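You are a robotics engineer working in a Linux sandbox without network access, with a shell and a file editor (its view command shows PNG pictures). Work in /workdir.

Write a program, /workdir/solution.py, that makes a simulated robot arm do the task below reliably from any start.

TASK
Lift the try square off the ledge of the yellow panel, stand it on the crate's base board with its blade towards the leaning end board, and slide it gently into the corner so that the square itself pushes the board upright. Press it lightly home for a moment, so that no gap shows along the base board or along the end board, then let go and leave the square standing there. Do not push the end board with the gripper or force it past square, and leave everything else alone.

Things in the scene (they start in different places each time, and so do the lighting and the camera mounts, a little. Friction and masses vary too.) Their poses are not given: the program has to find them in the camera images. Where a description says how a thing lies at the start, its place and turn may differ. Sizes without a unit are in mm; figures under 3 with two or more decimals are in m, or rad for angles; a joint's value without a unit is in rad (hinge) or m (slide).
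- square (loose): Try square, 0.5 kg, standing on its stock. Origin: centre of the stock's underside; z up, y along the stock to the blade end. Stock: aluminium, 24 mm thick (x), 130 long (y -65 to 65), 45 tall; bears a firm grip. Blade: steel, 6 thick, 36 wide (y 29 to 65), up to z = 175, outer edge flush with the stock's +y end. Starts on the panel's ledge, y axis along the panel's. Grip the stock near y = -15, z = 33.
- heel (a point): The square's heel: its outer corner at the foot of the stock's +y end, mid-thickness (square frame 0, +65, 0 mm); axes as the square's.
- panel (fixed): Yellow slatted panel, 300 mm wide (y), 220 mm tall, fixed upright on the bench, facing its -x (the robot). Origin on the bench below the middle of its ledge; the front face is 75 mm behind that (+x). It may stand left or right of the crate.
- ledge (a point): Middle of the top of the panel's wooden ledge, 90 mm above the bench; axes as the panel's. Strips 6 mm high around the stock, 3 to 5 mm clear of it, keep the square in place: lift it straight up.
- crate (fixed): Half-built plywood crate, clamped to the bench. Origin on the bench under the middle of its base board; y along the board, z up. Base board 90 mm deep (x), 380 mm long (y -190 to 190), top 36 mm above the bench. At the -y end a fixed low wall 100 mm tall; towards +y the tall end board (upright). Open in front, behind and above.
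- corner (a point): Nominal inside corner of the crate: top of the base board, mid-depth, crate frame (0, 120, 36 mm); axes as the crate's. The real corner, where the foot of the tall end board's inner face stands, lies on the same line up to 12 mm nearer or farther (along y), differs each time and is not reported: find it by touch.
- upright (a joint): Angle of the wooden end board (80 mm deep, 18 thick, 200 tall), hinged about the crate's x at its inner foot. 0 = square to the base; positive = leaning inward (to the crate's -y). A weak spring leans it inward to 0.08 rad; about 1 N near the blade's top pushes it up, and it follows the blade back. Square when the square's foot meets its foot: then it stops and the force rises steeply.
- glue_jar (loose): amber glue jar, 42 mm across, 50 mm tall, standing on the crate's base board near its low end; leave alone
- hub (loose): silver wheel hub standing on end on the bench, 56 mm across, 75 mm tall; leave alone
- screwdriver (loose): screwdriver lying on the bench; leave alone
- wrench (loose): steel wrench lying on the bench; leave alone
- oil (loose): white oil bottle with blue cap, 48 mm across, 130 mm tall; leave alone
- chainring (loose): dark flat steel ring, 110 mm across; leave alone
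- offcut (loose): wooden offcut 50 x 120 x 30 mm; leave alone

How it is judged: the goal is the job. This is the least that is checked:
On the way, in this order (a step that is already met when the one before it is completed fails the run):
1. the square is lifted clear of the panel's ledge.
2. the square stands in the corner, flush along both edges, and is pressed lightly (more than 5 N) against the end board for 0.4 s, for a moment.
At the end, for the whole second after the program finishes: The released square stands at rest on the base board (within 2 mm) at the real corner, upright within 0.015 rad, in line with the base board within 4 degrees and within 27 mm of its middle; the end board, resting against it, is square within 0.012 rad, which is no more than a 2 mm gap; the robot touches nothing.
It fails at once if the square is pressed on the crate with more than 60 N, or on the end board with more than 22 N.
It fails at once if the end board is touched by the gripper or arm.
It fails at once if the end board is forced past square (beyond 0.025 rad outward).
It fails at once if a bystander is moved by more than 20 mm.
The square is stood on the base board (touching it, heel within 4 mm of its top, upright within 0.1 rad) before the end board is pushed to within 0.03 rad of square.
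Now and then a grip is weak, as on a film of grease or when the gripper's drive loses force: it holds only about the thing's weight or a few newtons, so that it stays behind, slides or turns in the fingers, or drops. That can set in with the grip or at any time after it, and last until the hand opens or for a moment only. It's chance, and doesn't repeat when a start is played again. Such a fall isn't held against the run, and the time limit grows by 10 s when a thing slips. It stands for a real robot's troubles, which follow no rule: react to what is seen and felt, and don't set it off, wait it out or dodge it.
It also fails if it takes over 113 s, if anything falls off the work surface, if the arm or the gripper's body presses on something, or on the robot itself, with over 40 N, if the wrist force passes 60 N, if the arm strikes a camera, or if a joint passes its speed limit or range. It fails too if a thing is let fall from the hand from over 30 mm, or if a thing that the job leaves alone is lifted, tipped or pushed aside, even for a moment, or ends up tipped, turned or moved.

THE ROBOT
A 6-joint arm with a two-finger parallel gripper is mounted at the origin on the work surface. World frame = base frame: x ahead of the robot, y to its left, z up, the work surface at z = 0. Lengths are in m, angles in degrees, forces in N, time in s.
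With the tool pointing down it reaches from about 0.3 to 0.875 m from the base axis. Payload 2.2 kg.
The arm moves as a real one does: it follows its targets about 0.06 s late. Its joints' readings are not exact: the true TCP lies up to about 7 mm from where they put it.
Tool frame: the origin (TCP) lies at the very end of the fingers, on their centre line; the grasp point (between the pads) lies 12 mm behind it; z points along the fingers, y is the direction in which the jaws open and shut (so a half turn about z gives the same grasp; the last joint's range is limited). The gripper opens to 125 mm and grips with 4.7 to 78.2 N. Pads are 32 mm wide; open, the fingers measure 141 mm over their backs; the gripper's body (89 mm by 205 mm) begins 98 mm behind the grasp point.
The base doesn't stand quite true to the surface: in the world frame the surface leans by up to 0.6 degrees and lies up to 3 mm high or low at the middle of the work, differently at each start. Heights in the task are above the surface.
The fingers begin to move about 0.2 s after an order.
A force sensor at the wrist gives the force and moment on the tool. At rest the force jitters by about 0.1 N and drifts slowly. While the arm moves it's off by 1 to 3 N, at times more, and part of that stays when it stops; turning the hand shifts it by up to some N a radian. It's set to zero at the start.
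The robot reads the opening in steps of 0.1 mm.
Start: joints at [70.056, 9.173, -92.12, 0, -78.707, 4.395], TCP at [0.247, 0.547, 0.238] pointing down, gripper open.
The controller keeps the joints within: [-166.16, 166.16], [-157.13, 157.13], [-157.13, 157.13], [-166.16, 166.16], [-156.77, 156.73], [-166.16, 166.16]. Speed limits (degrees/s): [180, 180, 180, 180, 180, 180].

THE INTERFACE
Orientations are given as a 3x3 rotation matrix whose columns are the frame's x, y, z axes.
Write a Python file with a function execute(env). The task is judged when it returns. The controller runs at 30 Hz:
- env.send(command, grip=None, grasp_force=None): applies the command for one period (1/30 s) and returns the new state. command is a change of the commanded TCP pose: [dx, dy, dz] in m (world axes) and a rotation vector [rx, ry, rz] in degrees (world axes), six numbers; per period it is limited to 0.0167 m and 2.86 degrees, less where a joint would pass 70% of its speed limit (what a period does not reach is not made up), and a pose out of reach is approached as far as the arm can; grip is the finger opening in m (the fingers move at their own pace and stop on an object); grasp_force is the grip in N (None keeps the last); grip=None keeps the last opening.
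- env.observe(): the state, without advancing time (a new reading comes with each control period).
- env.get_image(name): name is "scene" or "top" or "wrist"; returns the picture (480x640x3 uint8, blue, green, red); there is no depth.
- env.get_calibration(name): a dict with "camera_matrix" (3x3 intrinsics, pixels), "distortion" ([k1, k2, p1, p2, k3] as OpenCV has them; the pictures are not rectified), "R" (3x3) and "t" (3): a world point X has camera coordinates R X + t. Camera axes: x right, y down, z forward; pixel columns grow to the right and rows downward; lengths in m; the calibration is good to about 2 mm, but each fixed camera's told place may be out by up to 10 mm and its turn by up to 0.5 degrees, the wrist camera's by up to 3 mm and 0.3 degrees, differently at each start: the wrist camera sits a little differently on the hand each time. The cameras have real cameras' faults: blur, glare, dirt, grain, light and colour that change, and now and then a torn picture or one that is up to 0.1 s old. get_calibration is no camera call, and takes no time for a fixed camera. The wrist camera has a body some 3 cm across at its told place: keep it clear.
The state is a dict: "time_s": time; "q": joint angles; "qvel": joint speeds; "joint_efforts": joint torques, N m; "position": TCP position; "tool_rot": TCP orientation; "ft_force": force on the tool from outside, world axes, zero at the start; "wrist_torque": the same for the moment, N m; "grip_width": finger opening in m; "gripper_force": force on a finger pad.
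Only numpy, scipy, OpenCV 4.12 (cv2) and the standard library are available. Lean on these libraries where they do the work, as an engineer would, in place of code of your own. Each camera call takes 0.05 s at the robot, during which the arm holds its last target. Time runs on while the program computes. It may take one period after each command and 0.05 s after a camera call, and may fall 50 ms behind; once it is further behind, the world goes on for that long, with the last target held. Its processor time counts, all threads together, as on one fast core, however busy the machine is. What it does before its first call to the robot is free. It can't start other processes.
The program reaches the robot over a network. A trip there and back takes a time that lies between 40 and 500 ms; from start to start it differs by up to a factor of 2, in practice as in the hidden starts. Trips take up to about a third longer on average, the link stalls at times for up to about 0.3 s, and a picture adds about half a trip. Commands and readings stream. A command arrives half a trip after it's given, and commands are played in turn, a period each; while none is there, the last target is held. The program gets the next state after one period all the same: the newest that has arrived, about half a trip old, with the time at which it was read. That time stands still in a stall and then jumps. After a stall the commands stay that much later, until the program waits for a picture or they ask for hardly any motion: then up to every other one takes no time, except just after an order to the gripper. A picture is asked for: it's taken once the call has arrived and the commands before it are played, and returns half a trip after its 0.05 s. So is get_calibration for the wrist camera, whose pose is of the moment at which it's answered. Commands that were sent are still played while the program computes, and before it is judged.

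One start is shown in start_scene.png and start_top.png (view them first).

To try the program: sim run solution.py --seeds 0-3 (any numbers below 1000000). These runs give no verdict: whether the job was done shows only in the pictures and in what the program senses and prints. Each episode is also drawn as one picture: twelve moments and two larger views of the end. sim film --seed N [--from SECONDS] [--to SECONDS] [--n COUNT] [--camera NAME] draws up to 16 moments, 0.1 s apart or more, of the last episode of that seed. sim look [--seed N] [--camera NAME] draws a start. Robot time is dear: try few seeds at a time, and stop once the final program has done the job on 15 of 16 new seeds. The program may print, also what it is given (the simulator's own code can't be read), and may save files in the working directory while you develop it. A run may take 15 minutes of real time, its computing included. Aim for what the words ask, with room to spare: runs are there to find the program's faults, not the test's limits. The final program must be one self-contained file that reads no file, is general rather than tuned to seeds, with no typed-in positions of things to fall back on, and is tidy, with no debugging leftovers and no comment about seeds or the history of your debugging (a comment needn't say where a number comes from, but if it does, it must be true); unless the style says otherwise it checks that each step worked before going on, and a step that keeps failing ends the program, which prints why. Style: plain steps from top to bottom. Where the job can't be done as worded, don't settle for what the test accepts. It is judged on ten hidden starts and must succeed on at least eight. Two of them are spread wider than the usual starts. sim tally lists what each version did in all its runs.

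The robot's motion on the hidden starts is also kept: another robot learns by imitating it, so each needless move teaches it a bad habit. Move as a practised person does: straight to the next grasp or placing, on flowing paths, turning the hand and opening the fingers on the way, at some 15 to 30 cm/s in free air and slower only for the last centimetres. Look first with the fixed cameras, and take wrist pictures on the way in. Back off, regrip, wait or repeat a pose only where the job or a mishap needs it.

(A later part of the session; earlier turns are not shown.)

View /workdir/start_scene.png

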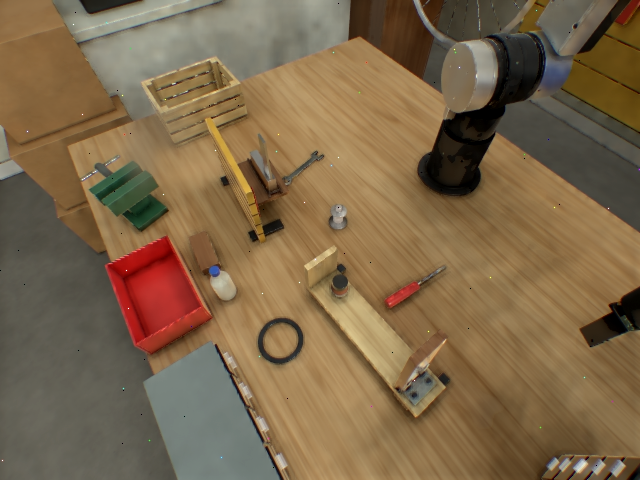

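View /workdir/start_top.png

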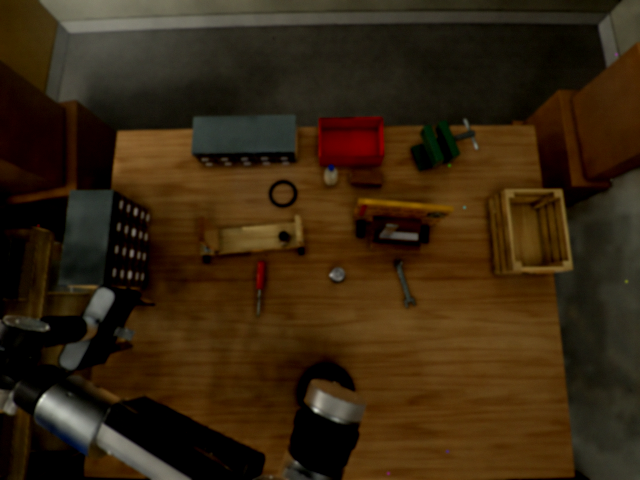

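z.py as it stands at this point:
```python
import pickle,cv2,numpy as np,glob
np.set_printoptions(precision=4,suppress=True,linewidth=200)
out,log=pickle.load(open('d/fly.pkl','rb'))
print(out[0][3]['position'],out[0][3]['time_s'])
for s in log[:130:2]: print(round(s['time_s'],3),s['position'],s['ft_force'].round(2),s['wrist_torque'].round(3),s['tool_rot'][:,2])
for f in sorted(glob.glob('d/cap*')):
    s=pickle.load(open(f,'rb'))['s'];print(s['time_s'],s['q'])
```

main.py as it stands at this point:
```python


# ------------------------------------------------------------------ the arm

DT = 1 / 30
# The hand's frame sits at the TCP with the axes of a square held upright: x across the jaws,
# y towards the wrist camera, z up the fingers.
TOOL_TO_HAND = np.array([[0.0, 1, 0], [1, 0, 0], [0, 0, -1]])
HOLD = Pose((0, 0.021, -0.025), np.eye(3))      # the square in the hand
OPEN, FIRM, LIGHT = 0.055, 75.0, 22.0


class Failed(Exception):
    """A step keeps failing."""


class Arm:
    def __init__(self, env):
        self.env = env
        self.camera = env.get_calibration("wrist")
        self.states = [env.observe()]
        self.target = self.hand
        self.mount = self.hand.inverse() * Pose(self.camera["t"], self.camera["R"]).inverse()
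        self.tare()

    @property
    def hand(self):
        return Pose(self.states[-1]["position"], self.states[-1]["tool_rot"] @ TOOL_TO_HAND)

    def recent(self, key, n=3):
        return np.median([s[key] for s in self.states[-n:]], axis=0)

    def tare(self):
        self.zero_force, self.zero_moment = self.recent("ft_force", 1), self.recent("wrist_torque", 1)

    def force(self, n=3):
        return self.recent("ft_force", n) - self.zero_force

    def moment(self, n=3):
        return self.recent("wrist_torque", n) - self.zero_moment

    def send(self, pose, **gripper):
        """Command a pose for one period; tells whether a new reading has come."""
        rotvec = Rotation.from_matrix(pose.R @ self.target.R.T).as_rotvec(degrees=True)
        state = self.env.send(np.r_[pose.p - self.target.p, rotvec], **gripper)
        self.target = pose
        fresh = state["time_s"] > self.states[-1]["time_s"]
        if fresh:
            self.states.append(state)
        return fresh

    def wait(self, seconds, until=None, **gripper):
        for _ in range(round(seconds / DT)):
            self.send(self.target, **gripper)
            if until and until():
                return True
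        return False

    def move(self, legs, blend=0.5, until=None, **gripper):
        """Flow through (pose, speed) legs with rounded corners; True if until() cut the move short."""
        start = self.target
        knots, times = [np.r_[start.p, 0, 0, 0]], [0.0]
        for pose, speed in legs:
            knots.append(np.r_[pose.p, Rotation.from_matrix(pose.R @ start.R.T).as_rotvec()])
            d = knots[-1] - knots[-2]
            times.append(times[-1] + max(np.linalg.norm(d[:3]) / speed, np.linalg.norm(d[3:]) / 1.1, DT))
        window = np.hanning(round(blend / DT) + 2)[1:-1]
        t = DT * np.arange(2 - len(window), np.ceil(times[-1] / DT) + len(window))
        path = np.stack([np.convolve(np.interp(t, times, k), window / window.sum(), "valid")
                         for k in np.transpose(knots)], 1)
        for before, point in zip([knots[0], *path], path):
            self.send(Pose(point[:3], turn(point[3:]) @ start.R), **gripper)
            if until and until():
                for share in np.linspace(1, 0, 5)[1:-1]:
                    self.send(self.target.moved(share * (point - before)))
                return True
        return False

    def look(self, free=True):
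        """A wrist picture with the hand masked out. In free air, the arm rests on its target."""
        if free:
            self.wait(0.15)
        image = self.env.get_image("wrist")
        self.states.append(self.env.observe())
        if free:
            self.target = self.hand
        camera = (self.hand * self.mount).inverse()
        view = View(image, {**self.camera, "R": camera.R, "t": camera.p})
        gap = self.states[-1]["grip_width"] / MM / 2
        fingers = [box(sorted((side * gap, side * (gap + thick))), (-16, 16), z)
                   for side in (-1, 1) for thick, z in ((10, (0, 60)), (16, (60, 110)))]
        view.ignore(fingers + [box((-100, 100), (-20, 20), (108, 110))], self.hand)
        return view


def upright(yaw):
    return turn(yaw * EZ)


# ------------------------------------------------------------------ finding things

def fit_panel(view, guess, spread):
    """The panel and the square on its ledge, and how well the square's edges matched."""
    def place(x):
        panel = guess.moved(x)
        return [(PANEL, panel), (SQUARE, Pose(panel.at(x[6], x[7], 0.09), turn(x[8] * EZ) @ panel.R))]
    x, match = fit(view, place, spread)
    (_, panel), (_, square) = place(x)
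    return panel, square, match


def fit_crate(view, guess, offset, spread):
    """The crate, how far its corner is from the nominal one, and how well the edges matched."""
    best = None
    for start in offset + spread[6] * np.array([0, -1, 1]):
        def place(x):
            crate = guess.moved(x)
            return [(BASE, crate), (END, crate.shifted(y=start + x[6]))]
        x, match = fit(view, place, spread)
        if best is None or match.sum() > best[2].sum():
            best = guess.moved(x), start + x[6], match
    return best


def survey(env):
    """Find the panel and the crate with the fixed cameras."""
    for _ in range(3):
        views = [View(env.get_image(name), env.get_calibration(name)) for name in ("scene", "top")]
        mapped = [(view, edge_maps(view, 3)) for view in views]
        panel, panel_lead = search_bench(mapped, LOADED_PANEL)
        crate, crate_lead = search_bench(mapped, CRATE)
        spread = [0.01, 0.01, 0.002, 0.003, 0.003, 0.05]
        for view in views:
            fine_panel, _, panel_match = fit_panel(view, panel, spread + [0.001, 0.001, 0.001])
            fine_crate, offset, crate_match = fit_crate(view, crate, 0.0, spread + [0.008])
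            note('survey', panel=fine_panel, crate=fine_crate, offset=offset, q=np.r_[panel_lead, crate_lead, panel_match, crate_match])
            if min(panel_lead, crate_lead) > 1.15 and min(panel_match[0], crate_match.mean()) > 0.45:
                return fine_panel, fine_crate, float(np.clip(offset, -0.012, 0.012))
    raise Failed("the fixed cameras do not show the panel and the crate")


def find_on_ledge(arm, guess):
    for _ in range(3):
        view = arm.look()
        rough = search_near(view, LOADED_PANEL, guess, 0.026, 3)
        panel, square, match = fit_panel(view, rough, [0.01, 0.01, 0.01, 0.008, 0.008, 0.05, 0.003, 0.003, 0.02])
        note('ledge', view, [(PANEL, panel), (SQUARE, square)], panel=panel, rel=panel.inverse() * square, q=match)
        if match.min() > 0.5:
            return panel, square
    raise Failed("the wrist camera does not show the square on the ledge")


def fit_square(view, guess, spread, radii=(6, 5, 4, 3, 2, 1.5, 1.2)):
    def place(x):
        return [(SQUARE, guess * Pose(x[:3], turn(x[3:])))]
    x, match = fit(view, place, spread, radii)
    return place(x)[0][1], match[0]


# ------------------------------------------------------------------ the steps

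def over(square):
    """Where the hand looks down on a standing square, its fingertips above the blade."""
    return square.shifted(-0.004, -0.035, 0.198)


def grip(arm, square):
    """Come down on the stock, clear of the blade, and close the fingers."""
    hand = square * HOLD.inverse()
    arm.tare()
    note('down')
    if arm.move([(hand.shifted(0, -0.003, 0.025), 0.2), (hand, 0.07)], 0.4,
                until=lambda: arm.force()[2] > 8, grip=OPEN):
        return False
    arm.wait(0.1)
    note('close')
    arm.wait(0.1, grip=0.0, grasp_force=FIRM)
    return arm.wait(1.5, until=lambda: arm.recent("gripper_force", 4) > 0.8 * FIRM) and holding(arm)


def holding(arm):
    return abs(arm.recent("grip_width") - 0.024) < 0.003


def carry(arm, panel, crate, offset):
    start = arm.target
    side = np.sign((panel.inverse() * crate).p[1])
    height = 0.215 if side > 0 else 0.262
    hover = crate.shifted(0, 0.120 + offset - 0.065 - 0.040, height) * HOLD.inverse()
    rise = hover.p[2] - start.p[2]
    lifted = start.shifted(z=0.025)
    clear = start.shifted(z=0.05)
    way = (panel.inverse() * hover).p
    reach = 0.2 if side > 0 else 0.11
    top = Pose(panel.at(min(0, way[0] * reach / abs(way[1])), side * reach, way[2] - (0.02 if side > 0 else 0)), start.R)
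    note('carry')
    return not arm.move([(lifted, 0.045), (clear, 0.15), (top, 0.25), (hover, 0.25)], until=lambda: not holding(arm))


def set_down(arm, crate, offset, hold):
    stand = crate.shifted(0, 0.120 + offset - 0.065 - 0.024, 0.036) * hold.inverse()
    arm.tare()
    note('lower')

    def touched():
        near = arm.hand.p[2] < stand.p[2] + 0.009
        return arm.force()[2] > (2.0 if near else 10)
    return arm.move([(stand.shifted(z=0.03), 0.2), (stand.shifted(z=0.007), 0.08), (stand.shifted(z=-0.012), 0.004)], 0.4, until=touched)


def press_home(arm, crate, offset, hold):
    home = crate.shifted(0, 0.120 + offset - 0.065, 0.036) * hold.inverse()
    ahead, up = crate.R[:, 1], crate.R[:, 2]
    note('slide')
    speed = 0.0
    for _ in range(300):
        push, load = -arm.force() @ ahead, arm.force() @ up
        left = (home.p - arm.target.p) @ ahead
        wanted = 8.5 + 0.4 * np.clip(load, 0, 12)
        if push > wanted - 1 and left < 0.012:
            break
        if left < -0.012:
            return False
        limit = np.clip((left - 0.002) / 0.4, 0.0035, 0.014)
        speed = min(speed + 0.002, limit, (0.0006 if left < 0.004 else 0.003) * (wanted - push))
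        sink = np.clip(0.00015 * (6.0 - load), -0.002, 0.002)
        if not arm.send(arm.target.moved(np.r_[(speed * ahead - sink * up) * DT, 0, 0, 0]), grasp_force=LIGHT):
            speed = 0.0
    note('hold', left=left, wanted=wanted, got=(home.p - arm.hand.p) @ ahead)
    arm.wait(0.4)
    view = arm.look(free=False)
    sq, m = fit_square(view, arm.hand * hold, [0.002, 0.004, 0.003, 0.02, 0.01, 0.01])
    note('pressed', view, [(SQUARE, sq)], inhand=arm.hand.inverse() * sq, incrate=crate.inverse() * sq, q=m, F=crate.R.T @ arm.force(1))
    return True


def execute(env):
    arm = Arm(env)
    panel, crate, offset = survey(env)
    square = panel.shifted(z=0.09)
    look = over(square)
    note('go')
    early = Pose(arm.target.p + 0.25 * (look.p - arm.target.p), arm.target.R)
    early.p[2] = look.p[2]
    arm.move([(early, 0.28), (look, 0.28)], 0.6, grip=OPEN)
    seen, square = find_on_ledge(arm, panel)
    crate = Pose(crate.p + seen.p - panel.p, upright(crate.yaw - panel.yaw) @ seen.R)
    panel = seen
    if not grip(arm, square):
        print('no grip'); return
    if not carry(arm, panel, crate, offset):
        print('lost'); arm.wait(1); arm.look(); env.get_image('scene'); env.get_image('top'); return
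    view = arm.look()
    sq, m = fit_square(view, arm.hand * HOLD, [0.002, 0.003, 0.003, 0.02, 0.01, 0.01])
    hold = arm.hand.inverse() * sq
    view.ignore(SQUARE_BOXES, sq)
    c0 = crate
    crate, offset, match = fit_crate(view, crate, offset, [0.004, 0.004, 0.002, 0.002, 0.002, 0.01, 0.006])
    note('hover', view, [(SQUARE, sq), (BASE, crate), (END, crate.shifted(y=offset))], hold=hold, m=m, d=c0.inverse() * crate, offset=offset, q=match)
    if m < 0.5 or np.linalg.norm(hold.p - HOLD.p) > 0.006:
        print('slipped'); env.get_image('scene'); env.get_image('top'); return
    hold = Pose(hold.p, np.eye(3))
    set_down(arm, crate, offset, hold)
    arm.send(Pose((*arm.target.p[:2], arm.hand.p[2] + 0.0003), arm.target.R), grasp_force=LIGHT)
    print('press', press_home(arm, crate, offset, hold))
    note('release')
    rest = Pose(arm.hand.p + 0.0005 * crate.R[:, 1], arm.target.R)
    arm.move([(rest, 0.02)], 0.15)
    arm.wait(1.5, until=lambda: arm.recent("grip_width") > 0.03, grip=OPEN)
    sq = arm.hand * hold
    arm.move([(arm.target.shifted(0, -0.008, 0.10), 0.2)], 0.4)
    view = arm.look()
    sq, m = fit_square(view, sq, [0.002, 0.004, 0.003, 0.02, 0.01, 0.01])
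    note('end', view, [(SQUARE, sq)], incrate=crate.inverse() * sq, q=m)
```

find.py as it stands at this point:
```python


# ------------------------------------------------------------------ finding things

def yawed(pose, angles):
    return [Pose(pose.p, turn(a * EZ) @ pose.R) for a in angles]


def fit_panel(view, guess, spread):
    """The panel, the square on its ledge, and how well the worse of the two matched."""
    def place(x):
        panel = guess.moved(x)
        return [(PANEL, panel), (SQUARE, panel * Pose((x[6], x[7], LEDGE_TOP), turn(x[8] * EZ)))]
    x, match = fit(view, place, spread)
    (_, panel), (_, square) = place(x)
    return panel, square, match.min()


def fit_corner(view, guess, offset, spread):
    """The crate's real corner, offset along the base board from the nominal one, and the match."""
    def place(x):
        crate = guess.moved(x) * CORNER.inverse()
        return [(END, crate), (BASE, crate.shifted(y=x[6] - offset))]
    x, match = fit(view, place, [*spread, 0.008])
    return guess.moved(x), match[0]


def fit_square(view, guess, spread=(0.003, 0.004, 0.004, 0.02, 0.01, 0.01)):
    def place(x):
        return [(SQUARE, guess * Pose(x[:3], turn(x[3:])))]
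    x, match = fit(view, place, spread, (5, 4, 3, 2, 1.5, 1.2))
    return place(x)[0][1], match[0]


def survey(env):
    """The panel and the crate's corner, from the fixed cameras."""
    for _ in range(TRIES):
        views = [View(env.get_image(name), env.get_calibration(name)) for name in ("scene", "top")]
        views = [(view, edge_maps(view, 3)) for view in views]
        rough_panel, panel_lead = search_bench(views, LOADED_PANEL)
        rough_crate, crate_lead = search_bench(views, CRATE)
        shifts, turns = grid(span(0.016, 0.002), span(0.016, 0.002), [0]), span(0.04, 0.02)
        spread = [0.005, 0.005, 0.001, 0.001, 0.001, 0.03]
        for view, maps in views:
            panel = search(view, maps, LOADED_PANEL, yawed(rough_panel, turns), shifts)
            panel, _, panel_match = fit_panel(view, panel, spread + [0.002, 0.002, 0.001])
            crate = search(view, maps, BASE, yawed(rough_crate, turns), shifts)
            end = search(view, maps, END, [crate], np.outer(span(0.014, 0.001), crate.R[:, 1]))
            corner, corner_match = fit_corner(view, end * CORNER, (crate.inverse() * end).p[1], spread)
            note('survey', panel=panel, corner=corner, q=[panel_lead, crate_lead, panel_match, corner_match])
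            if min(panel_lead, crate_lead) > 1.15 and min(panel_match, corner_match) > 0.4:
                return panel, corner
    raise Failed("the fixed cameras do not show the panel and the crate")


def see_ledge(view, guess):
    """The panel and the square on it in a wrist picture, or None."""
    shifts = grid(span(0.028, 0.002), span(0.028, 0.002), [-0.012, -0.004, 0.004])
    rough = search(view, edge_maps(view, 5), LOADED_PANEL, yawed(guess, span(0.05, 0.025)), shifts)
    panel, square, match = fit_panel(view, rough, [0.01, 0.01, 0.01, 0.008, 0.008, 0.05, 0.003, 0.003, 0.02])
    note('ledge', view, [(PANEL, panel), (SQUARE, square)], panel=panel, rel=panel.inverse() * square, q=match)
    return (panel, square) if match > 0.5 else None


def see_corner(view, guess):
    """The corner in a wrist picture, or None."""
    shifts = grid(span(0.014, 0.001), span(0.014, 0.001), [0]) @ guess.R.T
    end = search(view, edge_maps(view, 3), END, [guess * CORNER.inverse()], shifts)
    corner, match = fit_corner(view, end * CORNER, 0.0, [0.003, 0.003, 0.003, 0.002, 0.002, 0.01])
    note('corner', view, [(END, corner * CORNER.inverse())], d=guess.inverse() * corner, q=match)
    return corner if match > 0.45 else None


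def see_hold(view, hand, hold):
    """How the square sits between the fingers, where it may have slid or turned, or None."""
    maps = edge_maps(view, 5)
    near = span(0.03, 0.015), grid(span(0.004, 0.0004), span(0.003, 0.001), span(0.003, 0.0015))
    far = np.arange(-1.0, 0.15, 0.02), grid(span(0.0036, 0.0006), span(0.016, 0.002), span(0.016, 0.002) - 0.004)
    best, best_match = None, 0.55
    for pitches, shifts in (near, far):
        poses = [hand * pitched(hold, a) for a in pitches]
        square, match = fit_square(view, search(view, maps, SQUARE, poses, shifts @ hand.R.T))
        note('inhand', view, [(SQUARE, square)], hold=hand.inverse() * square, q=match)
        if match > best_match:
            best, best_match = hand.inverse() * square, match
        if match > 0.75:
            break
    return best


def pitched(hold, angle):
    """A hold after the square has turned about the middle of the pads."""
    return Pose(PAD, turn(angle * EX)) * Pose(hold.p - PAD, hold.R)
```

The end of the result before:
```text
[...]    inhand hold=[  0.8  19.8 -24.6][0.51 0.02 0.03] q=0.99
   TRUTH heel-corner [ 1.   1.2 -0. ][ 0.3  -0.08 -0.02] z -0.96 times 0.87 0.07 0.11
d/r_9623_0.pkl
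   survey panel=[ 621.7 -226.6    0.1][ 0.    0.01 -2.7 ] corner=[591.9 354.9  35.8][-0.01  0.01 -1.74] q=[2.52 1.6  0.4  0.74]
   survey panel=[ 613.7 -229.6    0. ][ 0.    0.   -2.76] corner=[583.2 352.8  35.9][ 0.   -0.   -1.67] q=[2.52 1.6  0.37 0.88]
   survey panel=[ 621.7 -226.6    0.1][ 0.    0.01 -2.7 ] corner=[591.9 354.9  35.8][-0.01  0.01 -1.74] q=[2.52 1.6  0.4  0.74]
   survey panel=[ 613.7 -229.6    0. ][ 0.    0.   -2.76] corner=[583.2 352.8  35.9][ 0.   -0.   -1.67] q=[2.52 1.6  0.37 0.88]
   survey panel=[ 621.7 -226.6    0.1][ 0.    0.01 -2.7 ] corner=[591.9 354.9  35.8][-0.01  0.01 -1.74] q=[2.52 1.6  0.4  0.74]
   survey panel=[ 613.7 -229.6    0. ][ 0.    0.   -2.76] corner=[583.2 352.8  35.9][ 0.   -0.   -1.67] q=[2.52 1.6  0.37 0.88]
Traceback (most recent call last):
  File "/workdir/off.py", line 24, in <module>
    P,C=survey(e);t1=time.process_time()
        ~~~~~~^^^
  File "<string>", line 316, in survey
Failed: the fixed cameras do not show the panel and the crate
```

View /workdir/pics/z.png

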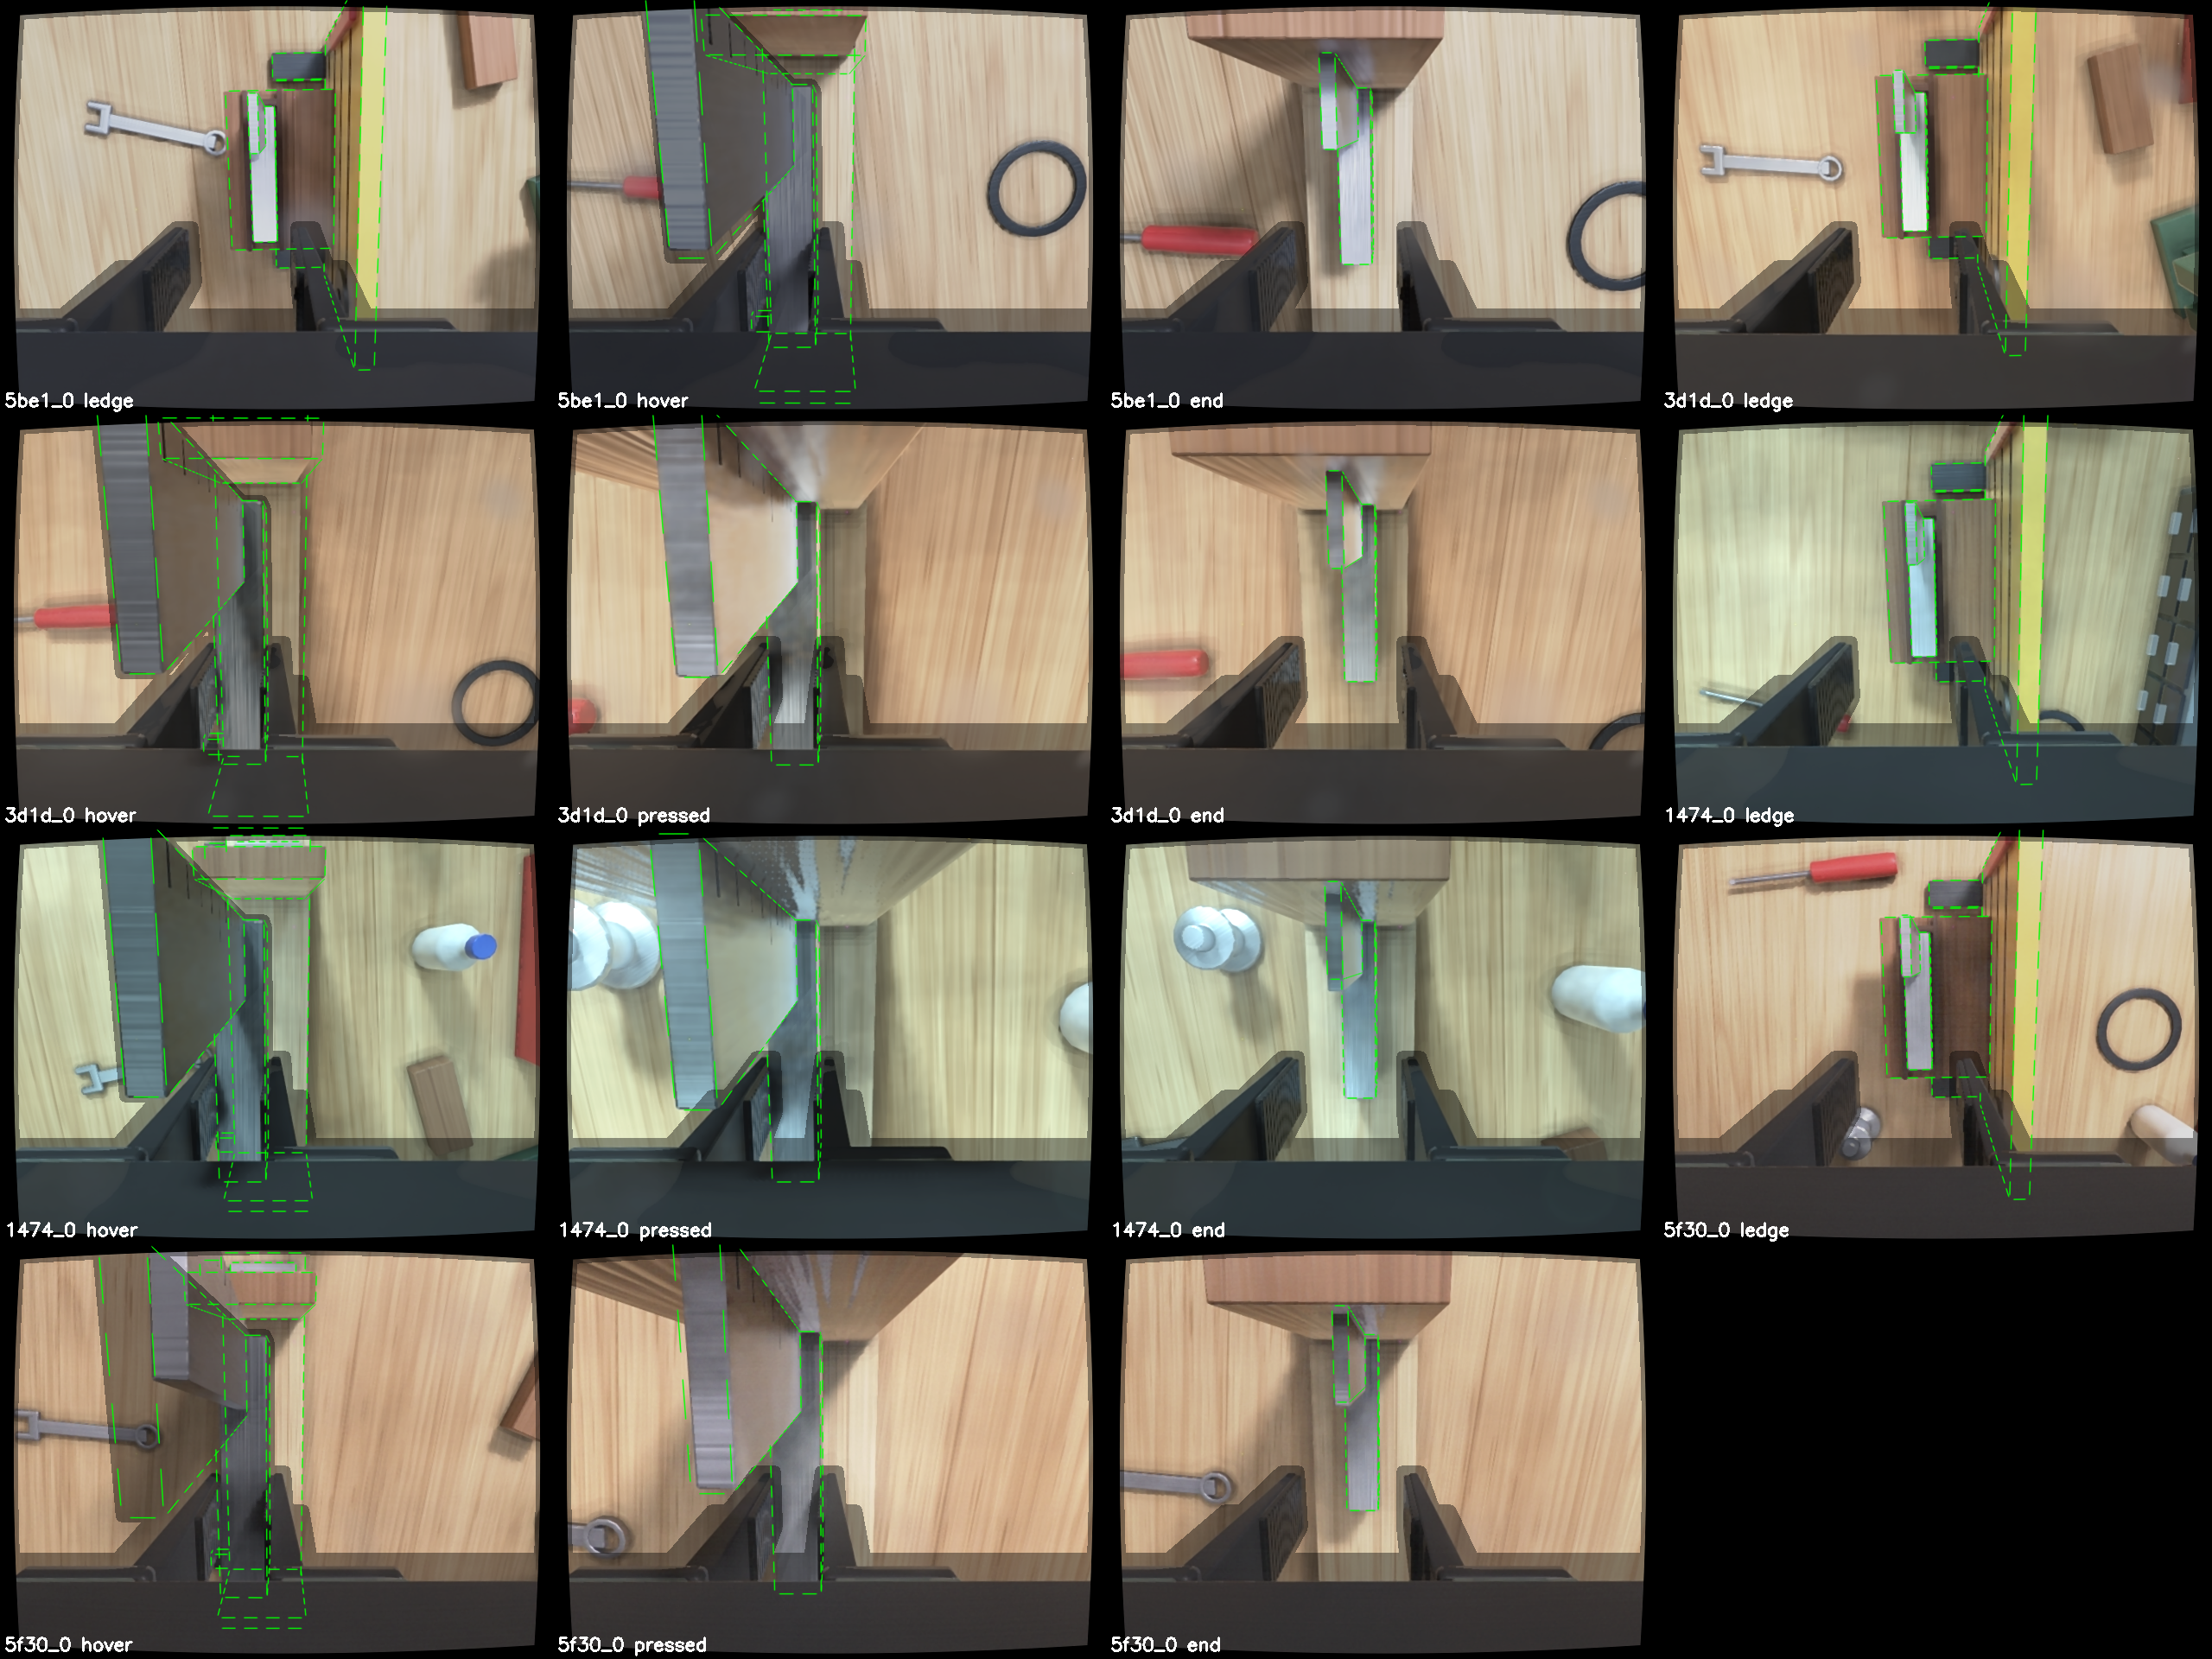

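```bash
cd /workdir; cat > z.py <<'E'
import pickle,glob,numpy as np
np.set_printoptions(precision=3,suppress=True,linewidth=200)
H=np.array([[0,1,0],[1,0,0],[0,0,-1.]])
for fn in sorted(glob.glob('d/r_*_0.pkl')):
    L=pickle.load(open(fn,'rb'));z=[p for p in L['pics'] if p[0]=='go'][0][3]
    S=[l[2] for l in L['log'] if l[0]=='carry'];S=[s for a,s in zip(S,S[1:]) if s['time_s']>a['time_s']]
    R=S[0]['tool_rot']@H;h=np.array([s['position'][2]-S[0]['position'][2] for s in S])
    F=np.array([s['ft_force']-z['ft_force'] for s in S])@R;T=np.array([s['wrist_torque']-z['wrist_torque'] for s in S])@R
    M=T[:,0]-.13*F[:,1];i=np.where((h>.004)&(h<.05))[0]
    m=[np.median(M[k-3:k+1]) for k in i];f=[np.median(F[k-3:k+1,2]) for k in i]
    print(fn,len(i),'M',np.array([min(m),max(m)]),'F',np.array([min(f),max(f)]),'lat',np.abs(F[i,:2]).max(0))
E
python3 z.py
```

```text
d/r_0c1d_0.pkl 16 M [-0.162 -0.084] F [-5.497 -3.919] lat [1.019 1.812]
d/r_1474_0.pkl 15 M [-0.194 -0.138] F [-6.706 -5.714] lat [1.174 1.962]
d/r_2900_0.pkl 17 M [-0.204 -0.119] F [-6.785 -4.774] lat [7.875 1.679]
d/r_318a_0.pkl 17 M [-0.157 -0.112] F [-6.549 -5.177] lat [0.841 1.603]
d/r_3d1d_0.pkl 18 M [-0.188 -0.133] F [-5.216 -4.018] lat [1.033 1.815]
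d/r_44ec_0.pkl 19 M [-0.188 -0.065] F [-5.863 -3.88 ] lat [1.715 1.375]
d/r_458c_0.pkl 19 M [-0.186 -0.101] F [-5.866 -4.659] lat [0.6   2.188]
d/r_5be1_0.pkl 19 M [-0.132 -0.06 ] F [-4.672 -3.801] lat [0.843 2.093]
d/r_5c54_0.pkl 18 M [-0.168 -0.12 ] F [-6.573 -5.209] lat [0.724 1.346]
d/r_5f30_0.pkl 17 M [-0.254 -0.156] F [-7.076 -5.306] lat [0.804 2.147]
d/r_633b_0.pkl 18 M [-0.171 -0.089] F [-5.666 -4.208] lat [2.347 4.106]
d/r_6c43_0.pkl 18 M [-0.141 -0.068] F [-5.482 -4.063] lat [1.097 2.326]
d/r_6f81_0.pkl 17 M [-0.19 -0.11] F [-5.533 -4.357] lat [0.7   1.978]
d/r_77e6_0.pkl 13 M [-0.112 -0.076] F [-6.257 -4.759] lat [0.58  2.004]
d/r_9623_0.pkl 16 M [-0.173 -0.132] F [-6.821 -5.124] lat [0.691 2.441]
d/r_ff85_0.pkl 17 M [-0.191 -0.136] F [-6.135 -4.583] lat [1.127 2.465]
```

```bash
cd /workdir; python3 - <<'E'
s=open('main.py').read()
open('arm.py','w').write(s[:s.index("def upright(yaw)")].rstrip()+"\n")
s=open('find.py').read()
s=s.replace('"""The panel, the square on its ledge, and how well the worse of the two matched."""','"""The panel, the square on its ledge, and how well each matched."""').replace("return panel, square, match.min()","return panel, square, match")
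s=s.replace("panel, _, panel_match = fit_panel","panel, _, (panel_match, _) = fit_panel").replace("(panel, square) if match > 0.5","(panel, square) if match.min() > 0.45")
s=s.replace("grid(span(0.014, 0.001), span(0.014, 0.001), [0]) @ guess.R.T","grid(span(0.016, 0.001), span(0.016, 0.001), [0]) @ guess.R.T")
s+='''

def see_square(view, guess):
    """The square close to where it is expected, or None."""
    shifts = grid(span(0.012, 0.001), span(0.03, 0.001), span(0.004, 0.004)) @ guess.R.T
    rough = search(view, edge_maps(view, 3), SQUARE, yawed(guess, span(0.09, 0.03)), shifts)
    square, match = fit_square(view, rough, (0.003, 0.003, 0.004, 0.005, 0.005, 0.03))
    note('square', view, [(SQUARE, square)], d=guess.inverse() * square, q=match)
    return square if match > 0.65 else None
'''
open('find.py','w').write(s)
s=open('arm.py').read()
s=s.replace('''class Failed(Exception):
    """A step keeps failing."""
''','''class Failed(Exception):
    """The job cannot be finished."""


class Mishap(Exception):
    """A step did not work and can be tried again."""
''')
s=s.replace('''    def tare(self):
        self.zero_force, self.zero_moment = self.recent("ft_force", 1), self.recent("wrist_torque", 1)
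''','''    def tare(self, lighter=0.0):
        """Count forces from now; lighter is weight that should count as hanging from the hand."""
        self.zero_force = self.states[-1]["ft_force"] - lighter * EZ
        self.zero_moment = self.states[-1]["wrist_torque"]
''')
s=s.replace('''    def send(self''','''    def holding(self):
        return abs(self.recent("grip_width") - 0.024) < 0.004

    def send(self''')
s+='''
    def see(self, finder, *args, free=True):
        """What finder makes of a wrist picture, or None; a poor picture is taken again."""
        for _ in range(TRIES):
            found = finder(self.look(free), *args)
            if found:
                return found
        return None
'''
open('arm.py','w').write(s)
E
cat > steps.py <<'E'


# ------------------------------------------------------------------ the steps

WEIGHT = 4.9


def heel_at(corner, gap, height=0.0):
    """The pose of the square standing in line with the corner, its heel a gap short of it."""
    return corner.shifted(0, -HEEL - gap, height)


def pitch_of(R):
    return np.arctan2(R[2, 1], R[2, 2])


def over(square):
    """Where the hand looks down on a standing square, its fingertips above the blade."""
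    return square.shifted(-0.004, -0.035, 0.198)


def approach(arm, panel, corner):
    """Go over the ledge and find the square; the closer look also corrects the corner."""
    look = over(panel.shifted(z=LEDGE_TOP))
    early = Pose((*(0.75 * arm.target.p + 0.25 * look.p)[:2], look.p[2]), arm.target.R)
    note('go')
    arm.move([(early, 0.28), (look, 0.28)], 0.6, grip=OPEN)
    found = arm.see(see_ledge, panel)
    if not found:
        raise Failed("the wrist camera does not show the square on the ledge")
    seen, square = found
    moved = seen * panel.inverse() * corner
    return seen, square, Pose((*(corner.p + seen.p - panel.p)[:2], moved.p[2]), turn((corner.yaw - panel.yaw) * EZ) @ seen.R)


def grip(arm, square, force):
    """Come down on the stock, clear of the blade, and close the fingers."""
    hand = square * HOLD.inverse()
    arm.tare()
    note('down')
    if arm.move([(hand.shifted(0, -0.003, 0.025), 0.2), (hand, 0.07)], 0.4,
                until=lambda: arm.force()[2] > 8, grip=OPEN):
        raise Mishap("the hand met something on its way down")
    arm.wait(0.1)
    note('close')
    arm.send(hand, grip=0.0, grasp_force=force)
    if not (arm.wait(1.5, until=lambda: arm.recent("gripper_force", 4) > 0.8 * force) and arm.holding()):
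        raise Mishap("the fingers did not grip the stock firmly")


def carry(arm, panel, corner):
    """Lift the square straight up and take it over the crate; put it back if the grip is weak."""
    start = arm.target
    way = panel.inverse() * start
    side = np.sign((panel.inverse() * corner).p[1])
    hover = heel_at(corner, 0.04, 0.195 if side > 0 else 0.235) * HOLD.inverse()
    legs = [(start.shifted(z=0.025), 0.045), (start.shifted(z=0.05), 0.15)]
    x, y, z = (panel.inverse() * hover).p
    if np.linalg.norm(way.p[:2]) < 0.05:
        # Run along the panel until past its end, and gain height before the crate's walls.
        run, below = (0.2, 0.03) if side > 0 else (0.11, 0.0)
        legs.append((Pose(panel.at(min(0, x * run / abs(y)), side * run, z - below), start.R), 0.25))
    else:
        legs.append((Pose((*start.p[:2], hover.p[2] + 0.03), start.R), 0.25))

    def lifted():
        return arm.hand.p[2] - start.p[2]

    def weak():
        force, moment = arm.force(4) @ start.R, arm.moment(4) @ start.R
        unloaded = force[2] > -2.0 or (force[2] > -3.7 and moment[0] - 0.13 * force[1] > -0.05)
        return arm.recent("gripper_force") < 0.5 * FIRM or (lifted() > 0.004 and unloaded)

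    def trouble():
        return not arm.holding() or (lifted() < 0.02 and weak()) or np.linalg.norm(arm.force(6)) > 20

    note('carry')
    if not arm.move(legs + [(hover, 0.25)], until=trouble):
        return
    if lifted() > 0.06 and arm.holding():
        raise Failed("the square ran into something")
    if lifted() > 0.06:
        raise Mishap("the square fell")
    note('back')
    arm.move([(start.shifted(z=0.01), 0.08), (start, 0.02)], 0.3,
             until=lambda: arm.force()[2] > 6 or not arm.holding(), grasp_force=LIGHT)
    raise Mishap("the square did not come up with the hand")


def aim(arm, corner):
    """See the square in the hand and the corner below; level the square if it has turned."""
    def see_both(view, hold):
        hold = see_hold(view, arm.hand, hold)
        if hold:
            view.ignore(SQUARE_BOXES, arm.hand * hold)
            return hold, see_corner(view, corner)

    hold = HOLD
    for _ in range(TRIES):
        found = arm.see(see_both, hold)
        if not found or not arm.holding():
            raise Mishap("the square is out of the hand")
        hold, seen = found
        pitch = pitch_of(hold.R)
        hold = Pose(hold.p, turn(pitch * (abs(pitch) > 0.02) * EX))
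        if abs(pitch_of(corner.R.T @ arm.hand.R @ hold.R)) > 0.03:
            note('level')
            arm.move([(heel_at(corner, 0.04, 0.195) * hold.inverse(), 0.1)])
        elif seen:
            return hold, seen
    raise Failed("the square cannot be lined up with the corner")


def set_down(arm, corner, hold):
    """Lower the square onto the base board, just clear of the leaning end board."""
    stand = heel_at(corner, 0.023) * hold.inverse()
    arm.tare()

    def touched():
        near = arm.hand.p[2] < stand.p[2] + 0.010
        return arm.force()[2] > (2.0 if near else 8.0) or not arm.holding()

    note('lower')
    legs = [(0.035, 0.2), (0.009, 0.08), (0.004, 0.01), (-0.025, 0.004)]
    if not arm.move([(stand.shifted(z=z), speed) for z, speed in legs], 0.4, until=touched):
        raise Mishap("the square did not meet the base board")


def seat(arm):
    """Ease the grip and bear down: the square turns between the pads until it stands flat."""
    note('seat')
    arm.send(Pose((*arm.target.p[:2], max(arm.target.p[2], arm.hand.p[2] - 0.0015)), arm.target.R), grasp_force=LIGHT)
    lowest = arm.target.p[2] - 0.04
    for _ in range(round(10 / DT)):
        load = arm.force()[2]
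        if load > 9 and arm.recent("gripper_force") < 1.5 * LIGHT:
            arm.send(Pose((*arm.target.p[:2], arm.hand.p[2] + 0.0002), arm.target.R))
            return
        if not arm.holding() or arm.target.p[2] < lowest:
            break
        arm.send(arm.target.moved(np.r_[0, 0, -np.clip(0.0005 * (8 - load), 0, 0.004) - 0.0003 * (load < 9), 0, 0, 0] * DT))
    raise Mishap("the square does not stand firmly on the base board")


def slide(arm, corner, home, beyond):
    """Slide towards the corner under a light load, until it resists or the hand is beyond home."""
    across, ahead, up = corner.R.T
    level, p, speed, lean, fresh = arm.target.R, arm.target.p, 0.0, 0.0, True
    for _ in range(round(12 / DT)):
        push, load = -arm.force() @ ahead, arm.force() @ up
        wanted = PRESS + 0.35 * np.clip(load, 0, 10)        # the rest is friction on the base board
        left = (home - p) @ ahead
        if push > wanted - 1 or left < -beyond or not arm.holding():
            return push > wanted - 1
        speed = min(speed + 0.002, np.clip((left - 0.001) / 0.4, 0.004, 0.012),
                    (0.0006 if left < 0.004 else 0.002) * (wanted - push)) * fresh
        sink = np.clip(0.00013 * (6.0 - load), -0.002, 0.002)
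        lean += 0.2 * (WRIST_GIVE * push - lean)
        p = p + (speed * ahead - sink * up) * DT
        fresh = arm.send(Pose(p, turn(lean * across) @ level))
    return False


def press_home(arm, corner, hold):
    """Push the end board upright with the square and hold it there; returns the square's pose."""
    home = (heel_at(corner, 0) * hold.inverse()).p
    for beyond in (0.007, 0.014, 0.021):
        note('slide')
        resisted = slide(arm, corner, home, beyond)
        note('hold', left=(home - arm.target.p) @ corner.R[:, 1], got=(home - arm.hand.p) @ corner.R[:, 1], resisted=resisted)
        count = len(arm.states)
        arm.wait(0.5 * resisted)
        now = arm.see(lambda view: see_hold(view, arm.hand, hold), free=False)
        if not now or not arm.holding():
            raise Mishap("the square is out of the hand")
        square = arm.hand * now
        forces = (np.array([s["ft_force"] for s in arm.states[count:]]) - arm.zero_force) @ corner.R
        push, load = -forces[:, 1].max(), forces[-1, 2]
        note('pressed', sq=corner.inverse() * square.shifted(y=HEEL), push=push, load=load)
        if resisted and push > PRESS - 1.5 and load > 1 and abs(pitch_of(corner.R.T @ square.R)) < 0.02:
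            return square
        if resisted or np.linalg.norm(now.p - hold.p) > 0.003:
            raise Mishap("the square slipped in the fingers")
    raise Failed("the square meets no corner")


def let_go(arm, look):
    """Take the strain off, open the fingers and rise to where the square is in view."""
    note('release')
    arm.move([(Pose(arm.hand.p + 0.0005 * arm.hand.R[:, 1], arm.target.R), 0.02)], 0.15, grip=OPEN)
    if not arm.wait(2.0, until=lambda: arm.recent("grip_width", 1) > 0.032):
        raise Failed("the fingers do not open")
    note('rise')
    arm.move([(arm.target.shifted(0, -0.004, 0.04), 0.15), (look, 0.22)], 0.4)


def in_crate(square, corner):
    """Whether the square stands on the base board, in line with it and short of the corner."""
    heel = corner.inverse() * square.shifted(y=HEEL)
    return abs(heel.p[0]) < 0.018 and -0.09 < heel.p[1] < 0.02 and abs(heel.p[2]) < 0.015 and abs(heel.yaw) < 0.04


def do_job(env):
    arm = Arm(env)
    panel, corner = survey(env)
    panel, square, corner = approach(arm, panel, corner)
    for _ in range(5):
        pressed = None
        try:
            if in_crate(square, corner):
                grip(arm, square, LIGHT)
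                hold = HOLD
                arm.tare(WEIGHT)
            else:
                grip(arm, square, FIRM)
                carry(arm, panel, corner)
                hold, corner = aim(arm, corner)
                square = heel_at(corner, 0.023)
                set_down(arm, corner, hold)
            seat(arm)
            square = heel_at(corner, 0.0)
            square = pressed = press_home(arm, corner, hold)
        except Mishap as why:
            print(f"{arm.states[-1]['time_s']:.1f} s: {why}")
        if arm.target.p[2] > square.p[2] + 0.1:
            arm.wait(1, grip=OPEN); arm.move([(Pose((*arm.target.p[:2], 0.33), arm.target.R), 0.2)]); arm.look(); env.get_image('scene'); env.get_image('top'); return
        let_go(arm, square.shifted(0, -0.03, 0.125) if pressed else over(square))
        square = arm.see(see_square, square)
        if not square:
            env.get_image('scene'); env.get_image('top')
            raise Failed("the square is not to be found")
        if pressed and in_crate(square, corner) and (pressed.inverse() * square).p[1] > -0.002:
            return
    raise Failed("the square keeps slipping")


def execute(env):
    try:
        do_job(env)
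        print("The square stands in the corner.")
    except Failed as why:
        print(f"Stopped: {why}.")
E
cat >> vis.py <<'E'
HEEL = 0.065
PRESS = 8.5
WRIST_GIVE = np.radians(0.033)
E
cat > mk.sh <<'E'
(cat vis.py arm.py find.py steps.py harness.py; echo "FAULT=${1:-None}") > ${2:-run.py}
E
sh mk.sh; sim run run.py --seeds 15 | grep -v drawn
sh mk.sh "('carry',1,999,4.7)" f1.py;  sim run f1.py --seeds 16| grep -v drawn
sh mk.sh "('carry',45,999,4.7)" f2.py; sim run f2.py --seeds 17-18| grep -v drawn
```

```text
seed 15: ran (22.72 s, 0.92 s of it while the program computed)
  peaks (forces smoothed over 0.04 s; joint_speed as a share of its limit): {'wrist_N': 11.34, 'joint_speed': 0.29}
  printed:
    id 5be1_1
    1.8 survey panel=[ 472.6 -317.3   -0.2][ 0.    0.   -2.83] corner=[497.  320.1  35.3][-0.    0.   -7.87] q=[3.15 2.12 0.83 0.74]
    6.4 ledge panel=[ 471.4 -323.2   -8.7][ 0.26  0.26 -1.88] rel=[ 0.8  1.  90. ][-0.   -0.    0.17] q=[0.86 1.  ]
    13.0 inhand hold=[ -2.6  22.7 -25.3][ 0.16  0.15 -0.36] q=0.9084
    13.0 corner d=[-7.4  8.8  1.1][-0.07  0.03 -0.24] q=1.0
    Traceback (most recent call last):
    numpy._core._exceptions._UFuncOutputCastingError: Cannot cast ufunc 'multiply' output from dtype('float64') to dtype('bool') with casting rule 'same_kind'
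    
    During handling of the above exception, another exception occurred:
    
    Traceback (most recent call last):
      File "/workdir/run.py", line 758, in execute
        try: _execute(_Env(env))
             ~~~~~~~~^^^^^^^^^^^
      File "/workdir/run.py", line 717, in execute
        do_job(env)
        ~~~~~~^^^^^
      File "/workdir/run.py", line 700, in do_job
        square = pressed = press_home(arm, corner, hold)
                           ~~~~~~~~~~^^^^^^^^^^^^^^^^^^^
      File "/workdir/run.py", line 648, in press_home
        note('hold', left=(home - arm.target.p) @ corner.R[:, 1], got=(home - arm.hand.p) @ corner.R[:, 1], resisted=resisted)
        ~~~~^^^^^^^^^^^^^^^^^^^^^^^^^^^^^^^^^^^^^^^^^^^^^^^^^^^^^^^^^^^^^^^^^^^^^^^^^^^^^^^^^^^^^^^^^^^^^^^^^^^^^^^^^^^^^^^^^^
      File "/workdir/run.py", line 730, in note
        if k: print('%.1f'%t,tag,' '.join('%s=%s'%(a,f(b)) for a,b in k.items()))
                                 ~~~~~~~~^^^^^^^^^^^^^^^^^^^^^^^^^^^^^^^^^^^^^^^
      File "/workdir/run.py", line 730, in <genexpr>
        if k: print('%.1f'%t,tag,' '.join('%s=%s'%(a,f(b)) for a,b in k.items()))
                                                     ~^^^
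      File "/workdir/run.py", line 729, in f
        return str(np.round(v,4 if np.ndim(v)==0 else 2))
                   ~~~~~~~~^^^^^^^^^^^^^^^^^^^^^^^^^^^^^
    numpy._core._exceptions._UFuncOutputCastingError: Cannot cast ufunc 'multiply' output from dtype('float64') to dtype('bool') with casting rule 'same_kind'
1 run
seed 16: ran (25.37 s, 0.95 s of it while the program computed)
  peaks (forces smoothed over 0.04 s; joint_speed as a share of its limit): {'wrist_N': 12.09, 'joint_speed': 0.37}
  printed:
    id cabf_0
    1.8 survey panel=[450.  364.   -0.8][0.   0.03 5.67] corner=[459.2 -38.7  35.7][-0.  -0.  -2.9] q=[2.47 1.94 0.71 0.73]
    4.1 ledge panel=[437.9 357.5  -3.2][-0.25  0.53  7.04] rel=[ 0.4 -1.1 90. ][ 0.    0.   -0.33] q=[0.81 0.79]
    INJECT ('carry', 1, 999, 4.7)
    7.8 s: the square did not come up with the hand
    10.3 square d=[ 0.3 -0.7 -0.7][-0.08 -0.08  0.11] q=1.0
    16.8 inhand hold=[ -0.5  20.4 -24.1][-0.12 -0.02 -0.23] q=0.8984
    16.9 corner d=[ 1.7 -1.1 -2.3][-0.   -0.04 -0.13] q=0.7857
    Traceback (most recent call last):
    numpy._core._exceptions._UFuncOutputCastingError: Cannot cast ufunc 'multiply' output from dtype('float64') to dtype('bool') with casting rule 'same_kind'
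    
    During handling of the above exception, another exception occurred:
    
    Traceback (most recent call last):
      File "/workdir/f1.py", line 758, in execute
        try: _execute(_Env(env))
             ~~~~~~~~^^^^^^^^^^^
      File "/workdir/f1.py", line 717, in execute
        do_job(env)
        ~~~~~~^^^^^
      File "/workdir/f1.py", line 700, in do_job
        square = pressed = press_home(arm, corner, hold)
                           ~~~~~~~~~~^^^^^^^^^^^^^^^^^^^
      File "/workdir/f1.py", line 648, in press_home
        note('hold', left=(home - arm.target.p) @ corner.R[:, 1], got=(home - arm.hand.p) @ corner.R[:, 1], resisted=resisted)
        ~~~~^^^^^^^^^^^^^^^^^^^^^^^^^^^^^^^^^^^^^^^^^^^^^^^^^^^^^^^^^^^^^^^^^^^^^^^^^^^^^^^^^^^^^^^^^^^^^^^^^^^^^^^^^^^^^^^^^^
      File "/workdir/f1.py", line 730, in note
        if k: print('%.1f'%t,tag,' '.join('%s=%s'%(a,f(b)) for a,b in k.items()))
                                 ~~~~~~~~^^^^^^^^^^^^^^^^^^^^^^^^^^^^^^^^^^^^^^^
      File "/workdir/f1.py", line 730, in <genexpr>
        if k: print('%.1f'%t,tag,' '.join('%s=%s'%(a,f(b)) for a,b in k.items()))
                                                     ~^^^
      File "/workdir/f1.py", line 729, in f
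        return str(np.round(v,4 if np.ndim(v)==0 else 2))
                   ~~~~~~~~^^^^^^^^^^^^^^^^^^^^^^^^^^^^^
    numpy._core._exceptions._UFuncOutputCastingError: Cannot cast ufunc 'multiply' output from dtype('float64') to dtype('bool') with casting rule 'same_kind'
1 run
seed 17: ran (17.41 s, 1.18 s of it while the program computed)
  peaks (forces smoothed over 0.04 s; joint_speed as a share of its limit): {'wrist_N': 8.13, 'joint_speed': 0.28}
  printed:
    id b0d1_0
    1.2 survey panel=[ 543.8 -199.     0. ][ 0.  -0.   2.1] corner=[586.7 396.   35.9][ 0. -0. -2.] q=[3.3  2.26 0.82 0.95]
    5.2 ledge panel=[ 534.7 -194.6   -5.6][0.42 0.08 2.57] rel=[-1.1 -1.7 90. ][ 0.   -0.   -0.26] q=[0.83 0.87]
    INJECT ('carry', 45, 999, 4.7)
    11.3 inhand hold=[ -5.2  21.1 -31.5][ 0.01  0.3  -0.2 ] q=0.4489
    11.5 inhand hold=[  1.   3. -27.][-6.75  0.12  0.28] q=0.5035
    12.0 inhand hold=[ -5.1  17.7 -26.2][-1.6   0.58 -0.43] q=0.4824
    12.3 inhand hold=[ -4.3  41.1 -16.7][ 8.13  0.16 -0.1 ] q=0.4877
    12.8 inhand hold=[ -5.   17.7 -25.9][-1.5   0.58 -0.41] q=0.5365
    13.0 inhand hold=[ -4.3  41.1 -17.5][ 8.22  0.07 -0.1 ] q=0.4379
    12.8 s: the square is out of the hand
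    The square stands in the corner.
seed 18: stopped at 20.84 s: the arm or the gripper's body pressed on something with over 40 N (arm wrist2 on crate_side_c1) (20.84 s, 1.4 s of it while the program computed)
  peaks (forces smoothed over 0.04 s; joint_speed as a share of its limit): {'wrist_N': 22.85, 'joint_speed': 0.33}
  printed:
    id 7b5f_0
    1.8 survey panel=[429.4 149.8  -0.3][ 0.01 -0.01  1.07] corner=[ 481.7 -224.7   36. ][-0.01 -0.   -7.67] q=[2.98 2.5  0.85 0.87]
    4.8 ledge panel=[424.4 146.5  -2.4][0.1  0.05 2.06] rel=[-1.4 -1.  90. ][0.  0.  0.4] q=[0.86 0.84]
    8.4 s: the square did not come up with the hand
    10.8 square d=[ 2.2  0.  -0.8][-0.01  0.03 -0.  ] q=0.9529
    INJECT ('carry', 45, 999, 4.7)
    17.1 inhand hold=[  1.7  20.4 -20.5][0.51 0.01 0.47] q=0.4784
    17.4 inhand hold=[  1.1 -11.2 -49. ][-57.07   0.95   0.07] q=0.8253
    17.4 corner d=[ 3.3  2.5 -1.4][ 0.01 -0.01  0.19] q=0.3078
    19.4 inhand hold=[  3.2 -17.2 -49.4][-59.23   0.85  -0.2 ] q=0.3888
    19.4 inhand hold=[  1.1 -51.3 -22.6][-107.17    0.23   -0.03] q=0.8874
    19.4 corner d=[ 3.8 14.8  3. ][-0.01 -0.03 -0.  ] q=0.8176
2 run
```

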